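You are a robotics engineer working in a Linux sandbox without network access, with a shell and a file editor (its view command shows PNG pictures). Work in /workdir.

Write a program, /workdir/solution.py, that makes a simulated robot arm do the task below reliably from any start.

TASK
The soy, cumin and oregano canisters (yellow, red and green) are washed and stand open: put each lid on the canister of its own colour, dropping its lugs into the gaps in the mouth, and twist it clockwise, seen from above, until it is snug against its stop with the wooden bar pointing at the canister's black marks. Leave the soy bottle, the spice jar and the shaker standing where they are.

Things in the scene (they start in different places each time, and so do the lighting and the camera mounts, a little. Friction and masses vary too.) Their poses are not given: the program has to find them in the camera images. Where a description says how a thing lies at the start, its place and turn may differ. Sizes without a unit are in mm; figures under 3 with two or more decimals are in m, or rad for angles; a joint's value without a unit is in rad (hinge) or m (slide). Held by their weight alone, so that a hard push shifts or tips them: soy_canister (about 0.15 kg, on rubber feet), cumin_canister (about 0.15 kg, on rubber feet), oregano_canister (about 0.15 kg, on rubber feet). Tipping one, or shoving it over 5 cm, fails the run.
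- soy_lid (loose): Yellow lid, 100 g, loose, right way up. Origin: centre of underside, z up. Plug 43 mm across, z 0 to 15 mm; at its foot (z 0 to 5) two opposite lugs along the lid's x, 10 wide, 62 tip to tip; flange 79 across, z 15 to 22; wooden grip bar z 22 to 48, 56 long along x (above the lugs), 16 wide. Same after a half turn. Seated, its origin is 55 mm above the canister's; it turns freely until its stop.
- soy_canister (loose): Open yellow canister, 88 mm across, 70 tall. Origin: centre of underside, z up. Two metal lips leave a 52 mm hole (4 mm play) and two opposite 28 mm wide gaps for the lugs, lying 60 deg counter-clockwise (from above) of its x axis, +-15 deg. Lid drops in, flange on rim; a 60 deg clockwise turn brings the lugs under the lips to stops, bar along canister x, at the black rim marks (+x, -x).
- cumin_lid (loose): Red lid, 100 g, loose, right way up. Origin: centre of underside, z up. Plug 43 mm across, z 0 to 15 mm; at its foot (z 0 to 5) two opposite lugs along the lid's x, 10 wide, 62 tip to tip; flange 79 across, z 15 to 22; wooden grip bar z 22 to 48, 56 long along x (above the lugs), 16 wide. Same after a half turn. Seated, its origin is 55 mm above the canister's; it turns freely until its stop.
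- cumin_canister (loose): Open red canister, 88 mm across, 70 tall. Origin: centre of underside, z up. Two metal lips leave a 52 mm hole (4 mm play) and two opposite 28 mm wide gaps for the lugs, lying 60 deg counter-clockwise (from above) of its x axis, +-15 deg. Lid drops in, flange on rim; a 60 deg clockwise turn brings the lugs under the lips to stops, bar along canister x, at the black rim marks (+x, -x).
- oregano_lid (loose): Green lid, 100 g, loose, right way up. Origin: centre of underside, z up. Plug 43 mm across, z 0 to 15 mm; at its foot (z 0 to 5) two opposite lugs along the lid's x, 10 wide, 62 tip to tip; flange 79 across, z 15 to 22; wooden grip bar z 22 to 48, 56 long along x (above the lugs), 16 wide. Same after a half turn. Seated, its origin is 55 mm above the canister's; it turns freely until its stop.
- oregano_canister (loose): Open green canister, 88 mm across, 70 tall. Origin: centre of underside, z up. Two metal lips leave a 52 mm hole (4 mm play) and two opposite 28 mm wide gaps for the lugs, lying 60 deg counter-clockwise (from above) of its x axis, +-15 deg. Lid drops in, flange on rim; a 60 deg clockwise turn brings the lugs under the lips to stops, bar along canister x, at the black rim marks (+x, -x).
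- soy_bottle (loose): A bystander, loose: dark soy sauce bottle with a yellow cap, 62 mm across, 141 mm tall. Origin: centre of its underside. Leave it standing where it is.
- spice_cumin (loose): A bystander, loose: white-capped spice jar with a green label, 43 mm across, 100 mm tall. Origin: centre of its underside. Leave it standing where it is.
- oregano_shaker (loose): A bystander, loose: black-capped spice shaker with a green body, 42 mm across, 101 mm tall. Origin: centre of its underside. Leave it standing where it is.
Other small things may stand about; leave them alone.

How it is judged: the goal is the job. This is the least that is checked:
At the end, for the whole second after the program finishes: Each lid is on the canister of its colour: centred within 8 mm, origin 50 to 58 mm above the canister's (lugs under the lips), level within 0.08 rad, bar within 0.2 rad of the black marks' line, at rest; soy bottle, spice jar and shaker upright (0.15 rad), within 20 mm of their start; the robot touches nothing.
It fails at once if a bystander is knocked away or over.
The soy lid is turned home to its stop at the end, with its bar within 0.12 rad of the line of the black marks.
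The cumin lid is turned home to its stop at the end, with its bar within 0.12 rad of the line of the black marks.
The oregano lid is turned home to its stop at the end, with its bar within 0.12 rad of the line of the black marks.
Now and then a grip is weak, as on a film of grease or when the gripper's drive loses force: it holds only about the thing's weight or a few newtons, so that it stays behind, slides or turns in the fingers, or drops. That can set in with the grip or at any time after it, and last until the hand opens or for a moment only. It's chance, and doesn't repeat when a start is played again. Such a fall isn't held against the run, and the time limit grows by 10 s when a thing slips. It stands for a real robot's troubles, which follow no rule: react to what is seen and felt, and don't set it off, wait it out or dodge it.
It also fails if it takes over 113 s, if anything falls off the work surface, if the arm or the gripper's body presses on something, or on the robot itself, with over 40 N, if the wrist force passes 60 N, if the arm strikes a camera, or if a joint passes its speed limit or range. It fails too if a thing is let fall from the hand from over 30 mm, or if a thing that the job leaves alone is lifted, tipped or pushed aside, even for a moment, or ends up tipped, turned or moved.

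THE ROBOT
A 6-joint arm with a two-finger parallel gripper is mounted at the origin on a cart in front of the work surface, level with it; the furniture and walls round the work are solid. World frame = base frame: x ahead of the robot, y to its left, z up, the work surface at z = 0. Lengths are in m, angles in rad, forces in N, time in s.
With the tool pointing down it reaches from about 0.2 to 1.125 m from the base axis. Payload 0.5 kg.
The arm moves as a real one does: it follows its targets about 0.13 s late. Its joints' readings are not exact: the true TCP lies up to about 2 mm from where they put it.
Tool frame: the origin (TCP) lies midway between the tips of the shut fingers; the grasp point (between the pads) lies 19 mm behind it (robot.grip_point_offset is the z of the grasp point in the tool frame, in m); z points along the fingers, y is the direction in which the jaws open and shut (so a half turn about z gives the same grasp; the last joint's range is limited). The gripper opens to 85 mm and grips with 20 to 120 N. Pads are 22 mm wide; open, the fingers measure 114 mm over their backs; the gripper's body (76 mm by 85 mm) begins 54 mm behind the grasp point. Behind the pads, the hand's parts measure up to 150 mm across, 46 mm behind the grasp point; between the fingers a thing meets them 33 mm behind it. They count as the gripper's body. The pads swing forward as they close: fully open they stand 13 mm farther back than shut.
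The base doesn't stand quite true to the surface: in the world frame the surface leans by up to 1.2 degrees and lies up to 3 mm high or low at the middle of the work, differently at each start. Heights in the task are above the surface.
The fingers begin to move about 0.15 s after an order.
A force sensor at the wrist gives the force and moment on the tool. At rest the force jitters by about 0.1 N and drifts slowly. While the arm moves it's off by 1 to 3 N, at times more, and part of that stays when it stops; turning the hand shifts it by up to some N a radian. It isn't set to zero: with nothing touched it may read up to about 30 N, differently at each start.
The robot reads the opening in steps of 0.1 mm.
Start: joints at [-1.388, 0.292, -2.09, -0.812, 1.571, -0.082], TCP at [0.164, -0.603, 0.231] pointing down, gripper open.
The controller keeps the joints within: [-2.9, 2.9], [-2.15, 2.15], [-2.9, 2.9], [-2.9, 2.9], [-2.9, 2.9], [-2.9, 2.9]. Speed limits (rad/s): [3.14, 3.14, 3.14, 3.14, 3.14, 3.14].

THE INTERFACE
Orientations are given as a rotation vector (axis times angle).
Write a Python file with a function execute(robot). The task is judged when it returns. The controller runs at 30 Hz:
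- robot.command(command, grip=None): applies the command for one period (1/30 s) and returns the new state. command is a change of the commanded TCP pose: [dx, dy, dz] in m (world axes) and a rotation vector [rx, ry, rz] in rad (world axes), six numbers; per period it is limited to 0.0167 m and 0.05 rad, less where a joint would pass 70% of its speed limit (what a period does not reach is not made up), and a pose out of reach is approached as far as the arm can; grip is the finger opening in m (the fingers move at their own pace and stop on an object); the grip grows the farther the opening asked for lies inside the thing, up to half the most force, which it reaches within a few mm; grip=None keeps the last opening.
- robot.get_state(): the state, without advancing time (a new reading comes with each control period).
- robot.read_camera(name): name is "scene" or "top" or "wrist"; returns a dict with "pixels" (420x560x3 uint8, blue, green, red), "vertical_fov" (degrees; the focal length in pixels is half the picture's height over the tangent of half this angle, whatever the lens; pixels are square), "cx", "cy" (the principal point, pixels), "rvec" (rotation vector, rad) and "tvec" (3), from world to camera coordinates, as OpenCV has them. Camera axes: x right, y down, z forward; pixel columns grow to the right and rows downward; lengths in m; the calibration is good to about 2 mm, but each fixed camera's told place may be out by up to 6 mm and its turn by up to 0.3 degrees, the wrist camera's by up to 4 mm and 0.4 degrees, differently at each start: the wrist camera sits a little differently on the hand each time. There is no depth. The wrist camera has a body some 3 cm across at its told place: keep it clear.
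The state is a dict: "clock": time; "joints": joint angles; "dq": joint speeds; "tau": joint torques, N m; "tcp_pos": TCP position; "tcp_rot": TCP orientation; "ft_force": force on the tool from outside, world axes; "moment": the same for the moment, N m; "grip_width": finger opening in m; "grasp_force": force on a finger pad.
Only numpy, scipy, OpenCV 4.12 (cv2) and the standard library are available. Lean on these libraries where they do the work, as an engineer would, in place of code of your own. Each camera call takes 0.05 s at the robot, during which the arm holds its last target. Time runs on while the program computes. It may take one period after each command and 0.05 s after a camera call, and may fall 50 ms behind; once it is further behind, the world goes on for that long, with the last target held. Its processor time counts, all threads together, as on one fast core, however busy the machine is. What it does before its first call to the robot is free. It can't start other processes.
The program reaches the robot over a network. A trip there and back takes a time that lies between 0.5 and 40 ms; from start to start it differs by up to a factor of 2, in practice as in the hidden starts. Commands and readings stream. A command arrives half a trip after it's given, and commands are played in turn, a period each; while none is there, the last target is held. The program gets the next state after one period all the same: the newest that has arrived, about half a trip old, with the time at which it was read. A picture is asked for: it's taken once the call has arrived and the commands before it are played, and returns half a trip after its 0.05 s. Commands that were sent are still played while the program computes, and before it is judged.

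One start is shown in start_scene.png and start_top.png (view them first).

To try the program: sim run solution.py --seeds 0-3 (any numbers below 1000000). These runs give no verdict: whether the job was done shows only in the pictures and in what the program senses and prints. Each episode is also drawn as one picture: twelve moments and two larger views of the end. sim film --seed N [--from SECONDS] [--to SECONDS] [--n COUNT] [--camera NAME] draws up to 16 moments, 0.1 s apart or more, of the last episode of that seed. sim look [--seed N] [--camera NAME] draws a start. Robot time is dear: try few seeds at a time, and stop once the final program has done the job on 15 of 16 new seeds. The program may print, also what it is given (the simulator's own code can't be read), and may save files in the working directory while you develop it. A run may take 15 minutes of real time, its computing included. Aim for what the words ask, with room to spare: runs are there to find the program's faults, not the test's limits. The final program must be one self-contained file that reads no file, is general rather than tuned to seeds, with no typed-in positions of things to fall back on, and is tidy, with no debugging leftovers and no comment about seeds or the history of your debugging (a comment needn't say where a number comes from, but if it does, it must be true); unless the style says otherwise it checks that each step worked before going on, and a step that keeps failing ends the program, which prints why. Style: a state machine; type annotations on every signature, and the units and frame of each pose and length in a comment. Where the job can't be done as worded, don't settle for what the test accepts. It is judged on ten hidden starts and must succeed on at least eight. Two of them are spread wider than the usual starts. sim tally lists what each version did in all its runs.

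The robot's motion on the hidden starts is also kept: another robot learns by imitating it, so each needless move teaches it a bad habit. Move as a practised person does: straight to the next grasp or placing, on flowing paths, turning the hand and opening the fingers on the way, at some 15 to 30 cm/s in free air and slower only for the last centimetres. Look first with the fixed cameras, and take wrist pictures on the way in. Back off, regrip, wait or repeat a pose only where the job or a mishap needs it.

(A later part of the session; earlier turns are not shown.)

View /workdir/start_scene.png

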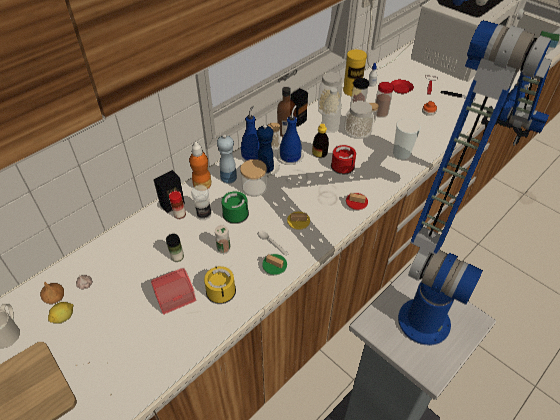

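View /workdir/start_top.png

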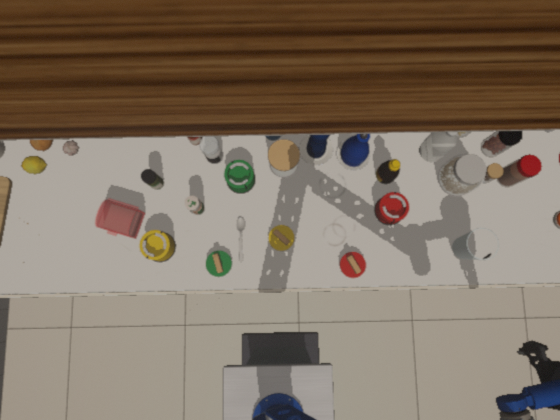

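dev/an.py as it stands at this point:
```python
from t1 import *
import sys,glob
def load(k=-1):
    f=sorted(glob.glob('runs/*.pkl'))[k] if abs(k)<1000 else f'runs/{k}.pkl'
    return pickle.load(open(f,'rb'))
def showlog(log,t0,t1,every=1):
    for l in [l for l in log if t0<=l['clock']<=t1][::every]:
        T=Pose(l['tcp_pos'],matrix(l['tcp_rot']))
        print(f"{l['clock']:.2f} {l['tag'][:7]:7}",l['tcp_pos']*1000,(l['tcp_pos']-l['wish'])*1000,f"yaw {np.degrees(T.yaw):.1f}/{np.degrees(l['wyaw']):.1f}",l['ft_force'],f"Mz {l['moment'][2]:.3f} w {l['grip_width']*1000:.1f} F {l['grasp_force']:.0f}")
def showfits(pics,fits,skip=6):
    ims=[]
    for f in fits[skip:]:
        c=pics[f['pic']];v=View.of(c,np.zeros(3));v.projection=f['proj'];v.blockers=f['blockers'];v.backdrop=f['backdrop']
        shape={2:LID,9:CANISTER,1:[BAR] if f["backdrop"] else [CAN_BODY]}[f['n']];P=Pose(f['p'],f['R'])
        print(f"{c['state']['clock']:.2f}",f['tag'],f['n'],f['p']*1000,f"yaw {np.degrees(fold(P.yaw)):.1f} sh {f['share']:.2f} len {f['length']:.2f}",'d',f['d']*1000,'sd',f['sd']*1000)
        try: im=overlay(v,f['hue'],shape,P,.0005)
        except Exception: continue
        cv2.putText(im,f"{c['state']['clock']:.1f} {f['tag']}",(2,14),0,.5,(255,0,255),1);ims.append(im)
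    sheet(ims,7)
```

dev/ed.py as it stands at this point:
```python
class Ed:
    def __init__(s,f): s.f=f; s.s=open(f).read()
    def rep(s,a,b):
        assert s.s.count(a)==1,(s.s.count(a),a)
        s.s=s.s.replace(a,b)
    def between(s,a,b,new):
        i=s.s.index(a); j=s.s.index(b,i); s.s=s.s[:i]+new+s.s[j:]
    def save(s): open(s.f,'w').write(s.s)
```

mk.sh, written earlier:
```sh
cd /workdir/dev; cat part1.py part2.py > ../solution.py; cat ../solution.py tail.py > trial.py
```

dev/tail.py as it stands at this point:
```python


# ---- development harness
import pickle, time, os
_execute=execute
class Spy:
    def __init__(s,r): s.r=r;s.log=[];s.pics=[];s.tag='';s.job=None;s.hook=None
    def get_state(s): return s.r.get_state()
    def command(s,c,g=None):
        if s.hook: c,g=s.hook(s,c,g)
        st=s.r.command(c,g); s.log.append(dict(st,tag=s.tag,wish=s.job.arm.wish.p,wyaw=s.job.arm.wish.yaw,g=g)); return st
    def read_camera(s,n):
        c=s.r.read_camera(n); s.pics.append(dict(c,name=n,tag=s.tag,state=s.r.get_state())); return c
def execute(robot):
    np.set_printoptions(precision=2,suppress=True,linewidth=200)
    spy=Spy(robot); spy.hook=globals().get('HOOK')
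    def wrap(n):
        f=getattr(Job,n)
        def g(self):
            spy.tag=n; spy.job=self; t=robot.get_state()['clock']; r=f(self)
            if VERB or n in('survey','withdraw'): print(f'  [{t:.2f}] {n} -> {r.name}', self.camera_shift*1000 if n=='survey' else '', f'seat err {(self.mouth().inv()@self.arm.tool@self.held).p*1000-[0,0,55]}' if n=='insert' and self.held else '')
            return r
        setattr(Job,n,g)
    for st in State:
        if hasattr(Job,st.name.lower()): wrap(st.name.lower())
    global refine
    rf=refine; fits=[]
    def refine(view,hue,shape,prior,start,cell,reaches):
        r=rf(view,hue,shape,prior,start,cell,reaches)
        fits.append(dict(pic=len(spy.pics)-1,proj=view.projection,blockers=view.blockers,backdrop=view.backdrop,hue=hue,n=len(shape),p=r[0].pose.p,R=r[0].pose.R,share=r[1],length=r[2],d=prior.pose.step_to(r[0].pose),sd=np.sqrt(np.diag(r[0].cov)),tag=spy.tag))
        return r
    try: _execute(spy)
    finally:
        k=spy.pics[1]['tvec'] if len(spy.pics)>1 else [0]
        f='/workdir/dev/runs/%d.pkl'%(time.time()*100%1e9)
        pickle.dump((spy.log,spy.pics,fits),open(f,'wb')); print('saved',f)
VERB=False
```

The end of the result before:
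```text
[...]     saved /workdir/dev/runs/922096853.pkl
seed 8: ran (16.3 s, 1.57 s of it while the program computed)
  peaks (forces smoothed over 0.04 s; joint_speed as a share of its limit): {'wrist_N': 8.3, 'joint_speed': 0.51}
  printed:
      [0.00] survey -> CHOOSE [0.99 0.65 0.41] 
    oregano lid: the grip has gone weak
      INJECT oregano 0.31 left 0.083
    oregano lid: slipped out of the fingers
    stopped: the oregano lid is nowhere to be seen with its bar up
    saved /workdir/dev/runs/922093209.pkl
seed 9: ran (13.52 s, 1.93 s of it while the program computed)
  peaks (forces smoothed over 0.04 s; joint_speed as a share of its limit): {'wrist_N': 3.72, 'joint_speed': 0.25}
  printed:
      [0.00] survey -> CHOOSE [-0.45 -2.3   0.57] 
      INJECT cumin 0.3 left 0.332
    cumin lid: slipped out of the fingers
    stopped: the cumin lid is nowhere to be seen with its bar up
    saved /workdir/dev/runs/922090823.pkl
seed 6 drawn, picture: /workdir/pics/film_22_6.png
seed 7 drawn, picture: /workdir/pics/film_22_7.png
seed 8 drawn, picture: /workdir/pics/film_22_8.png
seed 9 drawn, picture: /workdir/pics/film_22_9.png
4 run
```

```bash
cd /workdir/dev; python3 -c "
from an import *
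ims=[]
for k in (922090738,922096853,922093209,922090823):
    log,pics,fits=load(k)
    ps=[p for p in pics if p['tag']=='find_lid']
    w=[p['pixels'] for p in ps if p['name']=='wrist'][-3:]
    t=[p for p in ps if p['name']=='top'][-1]['pixels']
    ims+=[w[0],w[-1],cv2.resize(t[110:320,140:420],(560,420))]
sheet(ims,3)
"
```

View /workdir/dev/o.png

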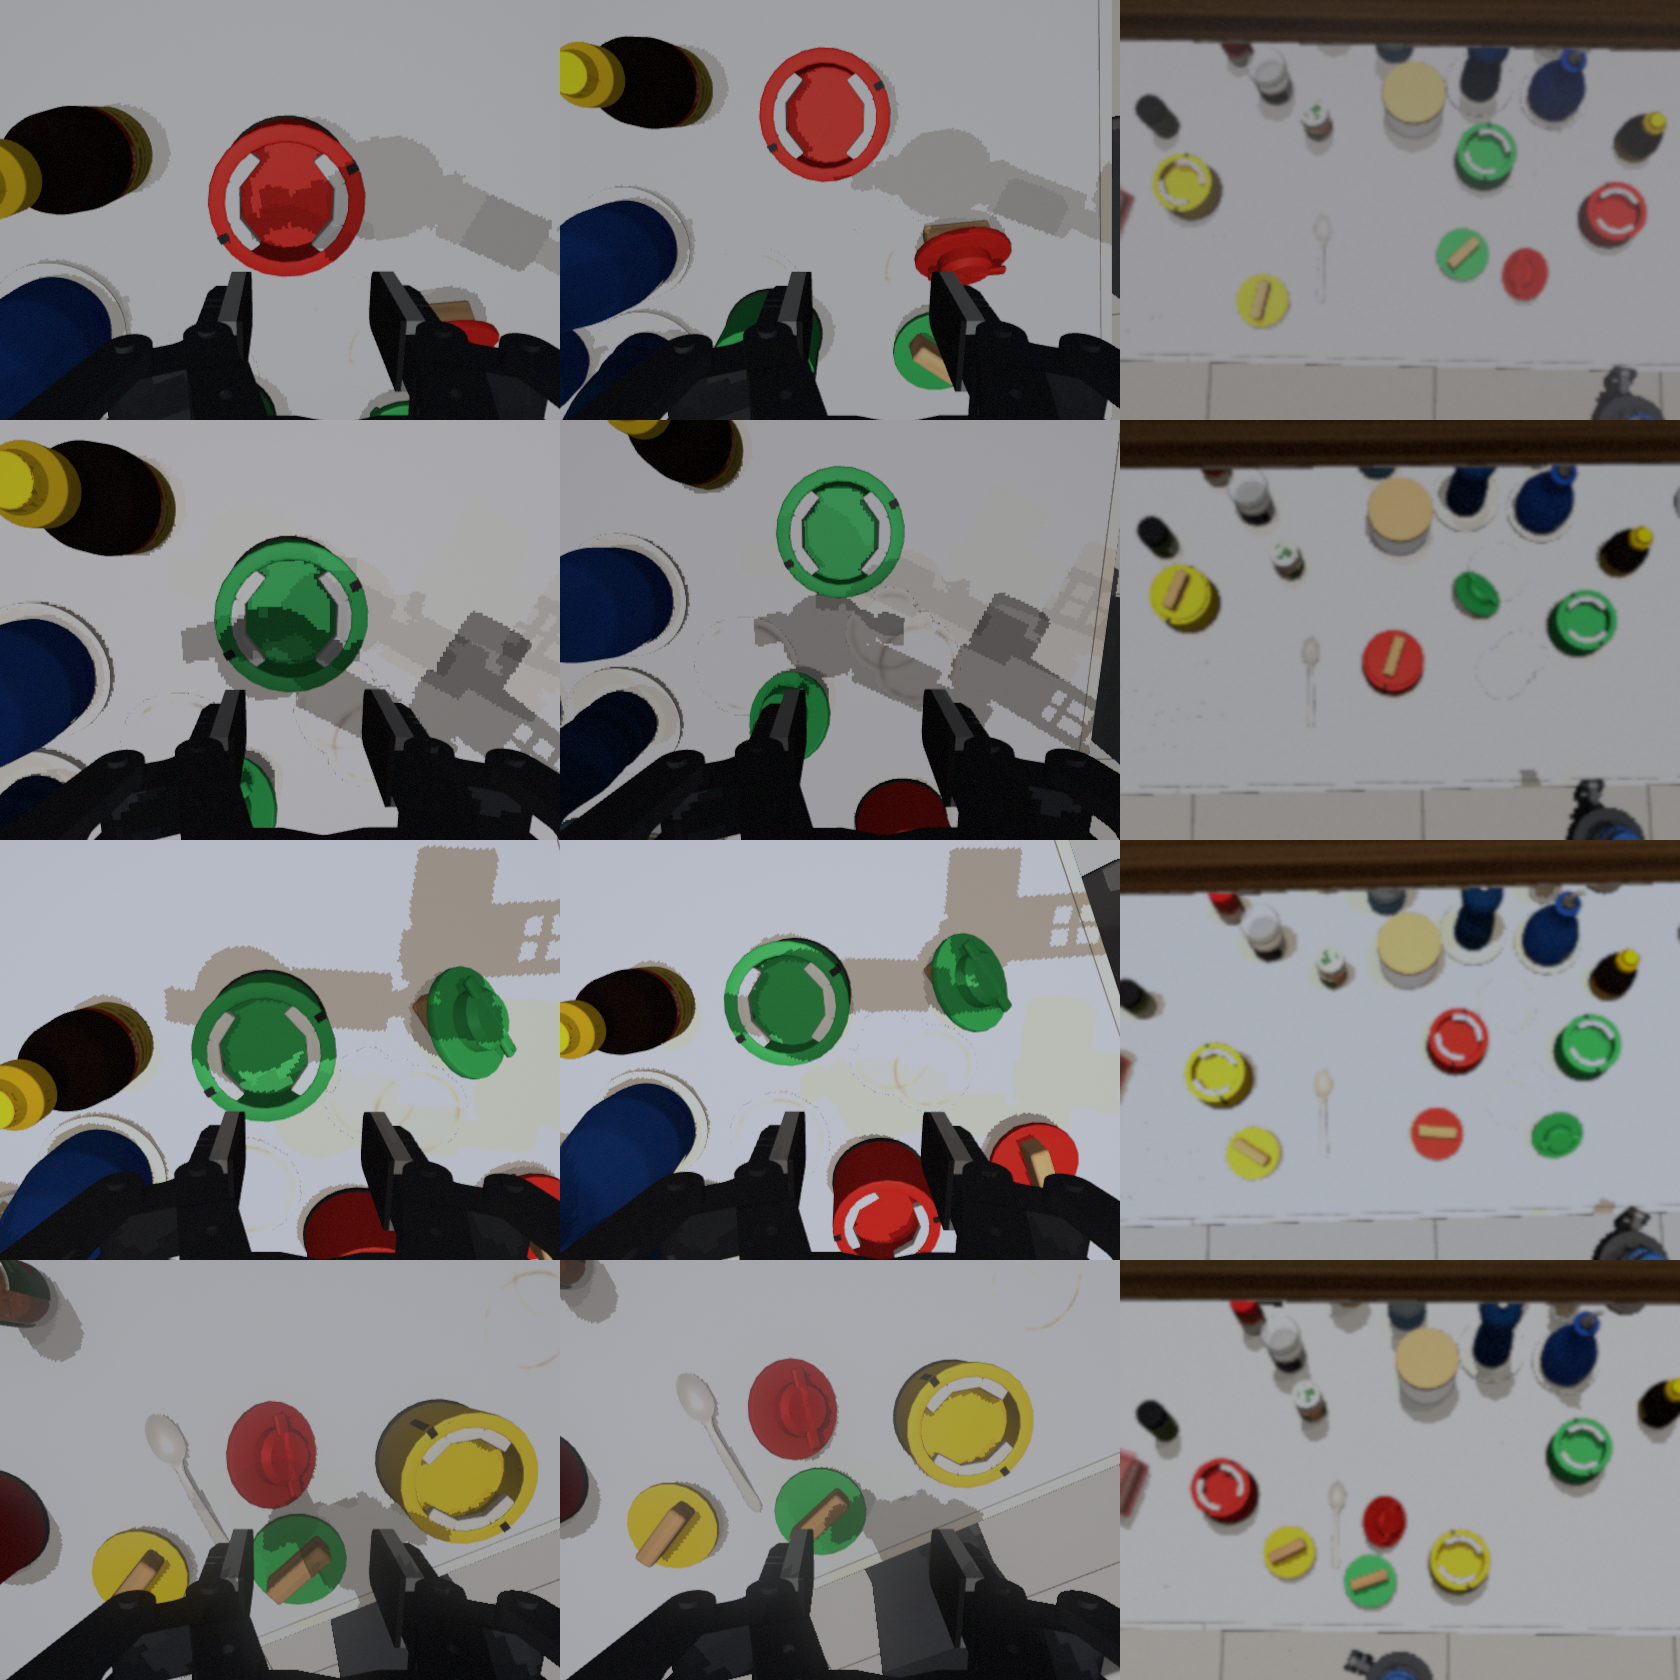

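```bash
cd /workdir/dev; python3 - <<'E'
from ed import Ed
e=Ed('tail.py')
e.rep("        k=spy.pics[1]","""        on=None;t0=0;pt=''
        for l in spy.log:
            if l['tag']=='grasp': t0=l['clock']
            w=l['tag'] in('carry','insert','twist','reaim','set_down') and l['grasp_force']<45
            if w and on is None: on=l; print(f"  WEAK at {l['clock']:.2f} in {l['tag']} {l['clock']-t0:.2f}s after grip",end='')
            if not w and on is not None: print(f" until {l['clock']:.2f} {l['tag']} lastF {pt}"); on=None
            pt=round(l['grasp_force'])
        k=spy.pics[1]""")
e.rep("if VERB or n in('survey','withdraw')","if VERB")
e.save()
E
sh mk.sh; cd ..; sim run dev/trial.py --seeds 10-21 | grep -v "drawn\|home, bar"
```

```text
seed 10: ran (29.09 s, 0.85 s of it while the program computed)
  peaks (forces smoothed over 0.04 s; joint_speed as a share of its limit): {'wrist_N': 8.85, 'joint_speed': 0.44}
  printed:
       DBG -0.011685233606101297 True [ 0.22 -0.36 54.85] 1.0 0.9854014598540146
       DBG 0.010600728062678533 False [ 1.43 -0.84 56.88] 1.0 0.9924812030075187
       DBG -0.014722182413579477 False [-0.28 -0.22 53.31] 1.0 0.9854014598540146
    all three lids are home
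    saved /workdir/dev/runs/922108241.pkl
seed 11: ran (31.83 s, 0.92 s of it while the program computed)
  peaks (forces smoothed over 0.04 s; joint_speed as a share of its limit): {'wrist_N': 13.58, 'joint_speed': 0.42}
  printed:
       DBG -0.019849675650896126 True [ 0.58  0.3  54.76] 1.0 0.9852941176470589
       DBG 0.021081558579064463 True [ 0.75 -1.05 54.57] 1.0 0.9855072463768116
       DBG 0.015946595508811612 True [-0.97 -1.02 52.35] 1.0 0.9856115107913669
    all three lids are home
    saved /workdir/dev/runs/922109606.pkl
seed 12: ran (29.9 s, 0.96 s of it while the program computed)
  peaks (forces smoothed over 0.04 s; joint_speed as a share of its limit): {'wrist_N': 7.35, 'joint_speed': 0.45}
  printed:
       DBG -0.012957240503739254 True [ 0.08 -0.   55.95] 1.0 0.9849624060150376
       DBG 0.03250221016429711 True [-0.69 -1.28 54.72] 0.9885057471264368 1.0
    soy lid: the grip has gone weak
       DBG -0.010024244273784788 True [-1.02 -0.21 54.3 ] 0.9883720930232558 1.0
    all three lids are home
      WEAK at 20.82 in carry 0.27s after grip until 21.92 find_lid lastF 30
      WEAK at 24.38 in carry 1.20s after grip until 24.54 carry lastF 9
    saved /workdir/dev/runs/922108694.pkl
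seed 13: ran (28.86 s, 0.75 s of it while the program computed)
  peaks (forces smoothed over 0.04 s; joint_speed as a share of its limit): {'wrist_N': 7.6, 'joint_speed': 0.51}
  printed:
       DBG -0.014154163671151299 True [ 0.34  0.24 55.5 ] 1.0 0.9626865671641791
       DBG -0.011263914561575827 True [ 0.73 -0.15 55.12] 1.0 0.9849624060150376
       DBG -0.015022455598186824 True [ 0.67 -0.15 53.23] 1.0 0.9774436090225563
    all three lids are home
    saved /workdir/dev/runs/922108329.pkl
seed 14: ran (28.81 s, 1.03 s of it while the program computed)
  peaks (forces smoothed over 0.04 s; joint_speed as a share of its limit): {'wrist_N': 6.38, 'joint_speed': 0.44}
  printed:
       DBG -0.012151346072581282 True [-0.38 -0.1  54.9 ] 0.9883720930232558 1.0
       DBG -0.015891627788087836 True [-0.84 -0.04 52.23] 1.0 0.9854014598540146
       DBG -0.00968691266545152 True [ 0.52  0.02 56.14] 0.9886363636363636 0.992
    all three lids are home
    saved /workdir/dev/runs/922113807.pkl
seed 15: ran (35.63 s, 1.53 s of it while the program computed)
  peaks (forces smoothed over 0.04 s; joint_speed as a share of its limit): {'wrist_N': 26.41, 'joint_speed': 0.4}
  printed:
       DBG 0.0014221126152895724 True [ 0.06 -1.   54.15] 1.0 0.9781021897810219
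    oregano lid: the grip has gone weak
    oregano lid: the grip has gone weak
       DBG 0.06673966881675564 True [ 1.29 -2.63 56.25] 1.0 0.9784172661870504
       DBG -0.009810763775832232 True [ 0.31 -0.85 52.93] 1.0 0.9777777777777777
    all three lids are home
      WEAK at 14.38 in carry 0.50s after grip until 15.91 find_lid lastF 34
      WEAK at 17.86 in carry 0.50s after grip until 17.96 set_down lastF 8
    saved /workdir/dev/runs/922116572.pkl
seed 16: ran (29.67 s, 0.86 s of it while the program computed)
  peaks (forces smoothed over 0.04 s; joint_speed as a share of its limit): {'wrist_N': 7.3, 'joint_speed': 0.48}
  printed:
       DBG 0.007100750354013474 True [ 0.45 -0.39 54.64] 1.0 0.9629629629629629
       DBG -0.012530570009476438 False [-0.03  0.15 53.67] 1.0 0.9781021897810219
       DBG 0.028512756677019357 False [ 1.58 -0.63 57.73] 1.0 0.9338235294117647
    oregano lid: is 0.03 rad short of its stop
       DBG 0.021686889260412512 True [ 1.17 -0.52 57.71] 1.0 0.946969696969697
    all three lids are home
    saved /workdir/dev/runs/922114876.pkl
seed 17: ran (26.47 s, 0.57 s of it while the program computed)
  peaks (forces smoothed over 0.04 s; joint_speed as a share of its limit): {'wrist_N': 15.08, 'joint_speed': 0.43}
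  printed:
       DBG 0.016521860494357776 True [ 0.31 -0.97 56.82] 1.0 1.0
       DBG 0.00180810909798379 True [ 1.57 -0.61 58.02] 1.0 0.9774436090225563
       DBG -0.0112590405502897 True [ 0.84 -0.51 55.56] 1.0 0.9772727272727273
    all three lids are home
    saved /workdir/dev/runs/922114546.pkl
seed 18: ran (34.04 s, 1.32 s of it while the program computed)
  peaks (forces smoothed over 0.04 s; joint_speed as a share of its limit): {'wrist_N': 9.6, 'joint_speed': 0.43}
  printed:
    oregano lid: the grip has gone weak
       DBG -0.005116711104992788 True [ 0.62 -0.21 56.44] 1.0 0.9858156028368794
    cumin lid: the grip has gone weak
       DBG 0.014286779221164503 True [-0.08 -0.84 56.27] 1.0 1.0
       DBG -0.005151440244510974 True [-0.03 -0.49 56.45] 0.9885057471264368 1.0
    all three lids are home
      WEAK at 4.88 in carry 0.23s after grip until 5.82 find_lid lastF 23
      WEAK at 16.61 in carry 0.27s after grip until 17.54 find_lid lastF 17
    saved /workdir/dev/runs/922122225.pkl
seed 19: ran (36.88 s, 0.85 s of it while the program computed)
  peaks (forces smoothed over 0.04 s; joint_speed as a share of its limit): {'wrist_N': 32.25, 'joint_speed': 0.36}
  printed:
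    soy lid: stopped short of its seat
       DBG -0.003261377295982637 True [ 0.22 -0.71 55.2 ] 1.0 0.9333333333333333
       DBG 0.1236426894386431 True [ 0.87  4.22 62.42] 1.0 0.8905109489051095
    oregano lid: is 0.12 rad short of its stop
       DBG 0.1088632537358718 True [ 0.11  2.83 56.31] 0.8732394366197183 0.9784172661870504
    oregano lid: is 0.11 rad short of its stop
       DBG 0.04456545908772136 True [ 0.45 -1.68 57.29] 1.0 0.9921259842519685
    cumin lid: stopped short of its seat
       DBG 0.11963124872682096 True [-0.48  2.1  54.86] 1.0 0.8692307692307693
    cumin lid: is 0.12 rad short of its stop
       DBG -0.006358500262050981 True [ 0.61  0.2  56.08] 0.9873417721518988 0.9396551724137931
    all three lids are home
      WEAK at 8.02 in reaim 2.78s after grip until 8.15 reaim lastF 8
    saved /workdir/dev/runs/922124424.pkl
seed 20: ran (28.74 s, 1.0 s of it while the program computed)
  peaks (forces smoothed over 0.04 s; joint_speed as a share of its limit): {'wrist_N': 7.39, 'joint_speed': 0.44}
  printed:
       DBG -0.014078656510686516 True [-0.3   0.1  55.25] 1.0 1.0
       DBG -0.015445756677914257 True [ 0.16  0.14 56.83] 0.9885057471264368 1.0
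       DBG -0.01577353438003959 True [-0.5   0.18 53.38] 1.0 0.9850746268656716
    all three lids are home
    saved /workdir/dev/runs/922120602.pkl
seed 21: ran (28.44 s, 0.8 s of it while the program computed)
  peaks (forces smoothed over 0.04 s; joint_speed as a share of its limit): {'wrist_N': 8.56, 'joint_speed': 0.38}
  printed:
       DBG 0.035746545944702834 True [ 0.83 -1.24 53.44] 1.0 0.9850746268656716
       DBG 0.0227181582579421 True [ 1.4  -0.49 56.36] 1.0 0.9774436090225563
       DBG 0.008845448290074609 True [ 0.41 -0.18 53.77] 1.0 0.9848484848484849
    all three lids are home
    saved /workdir/dev/runs/922122853.pkl
12 run
```

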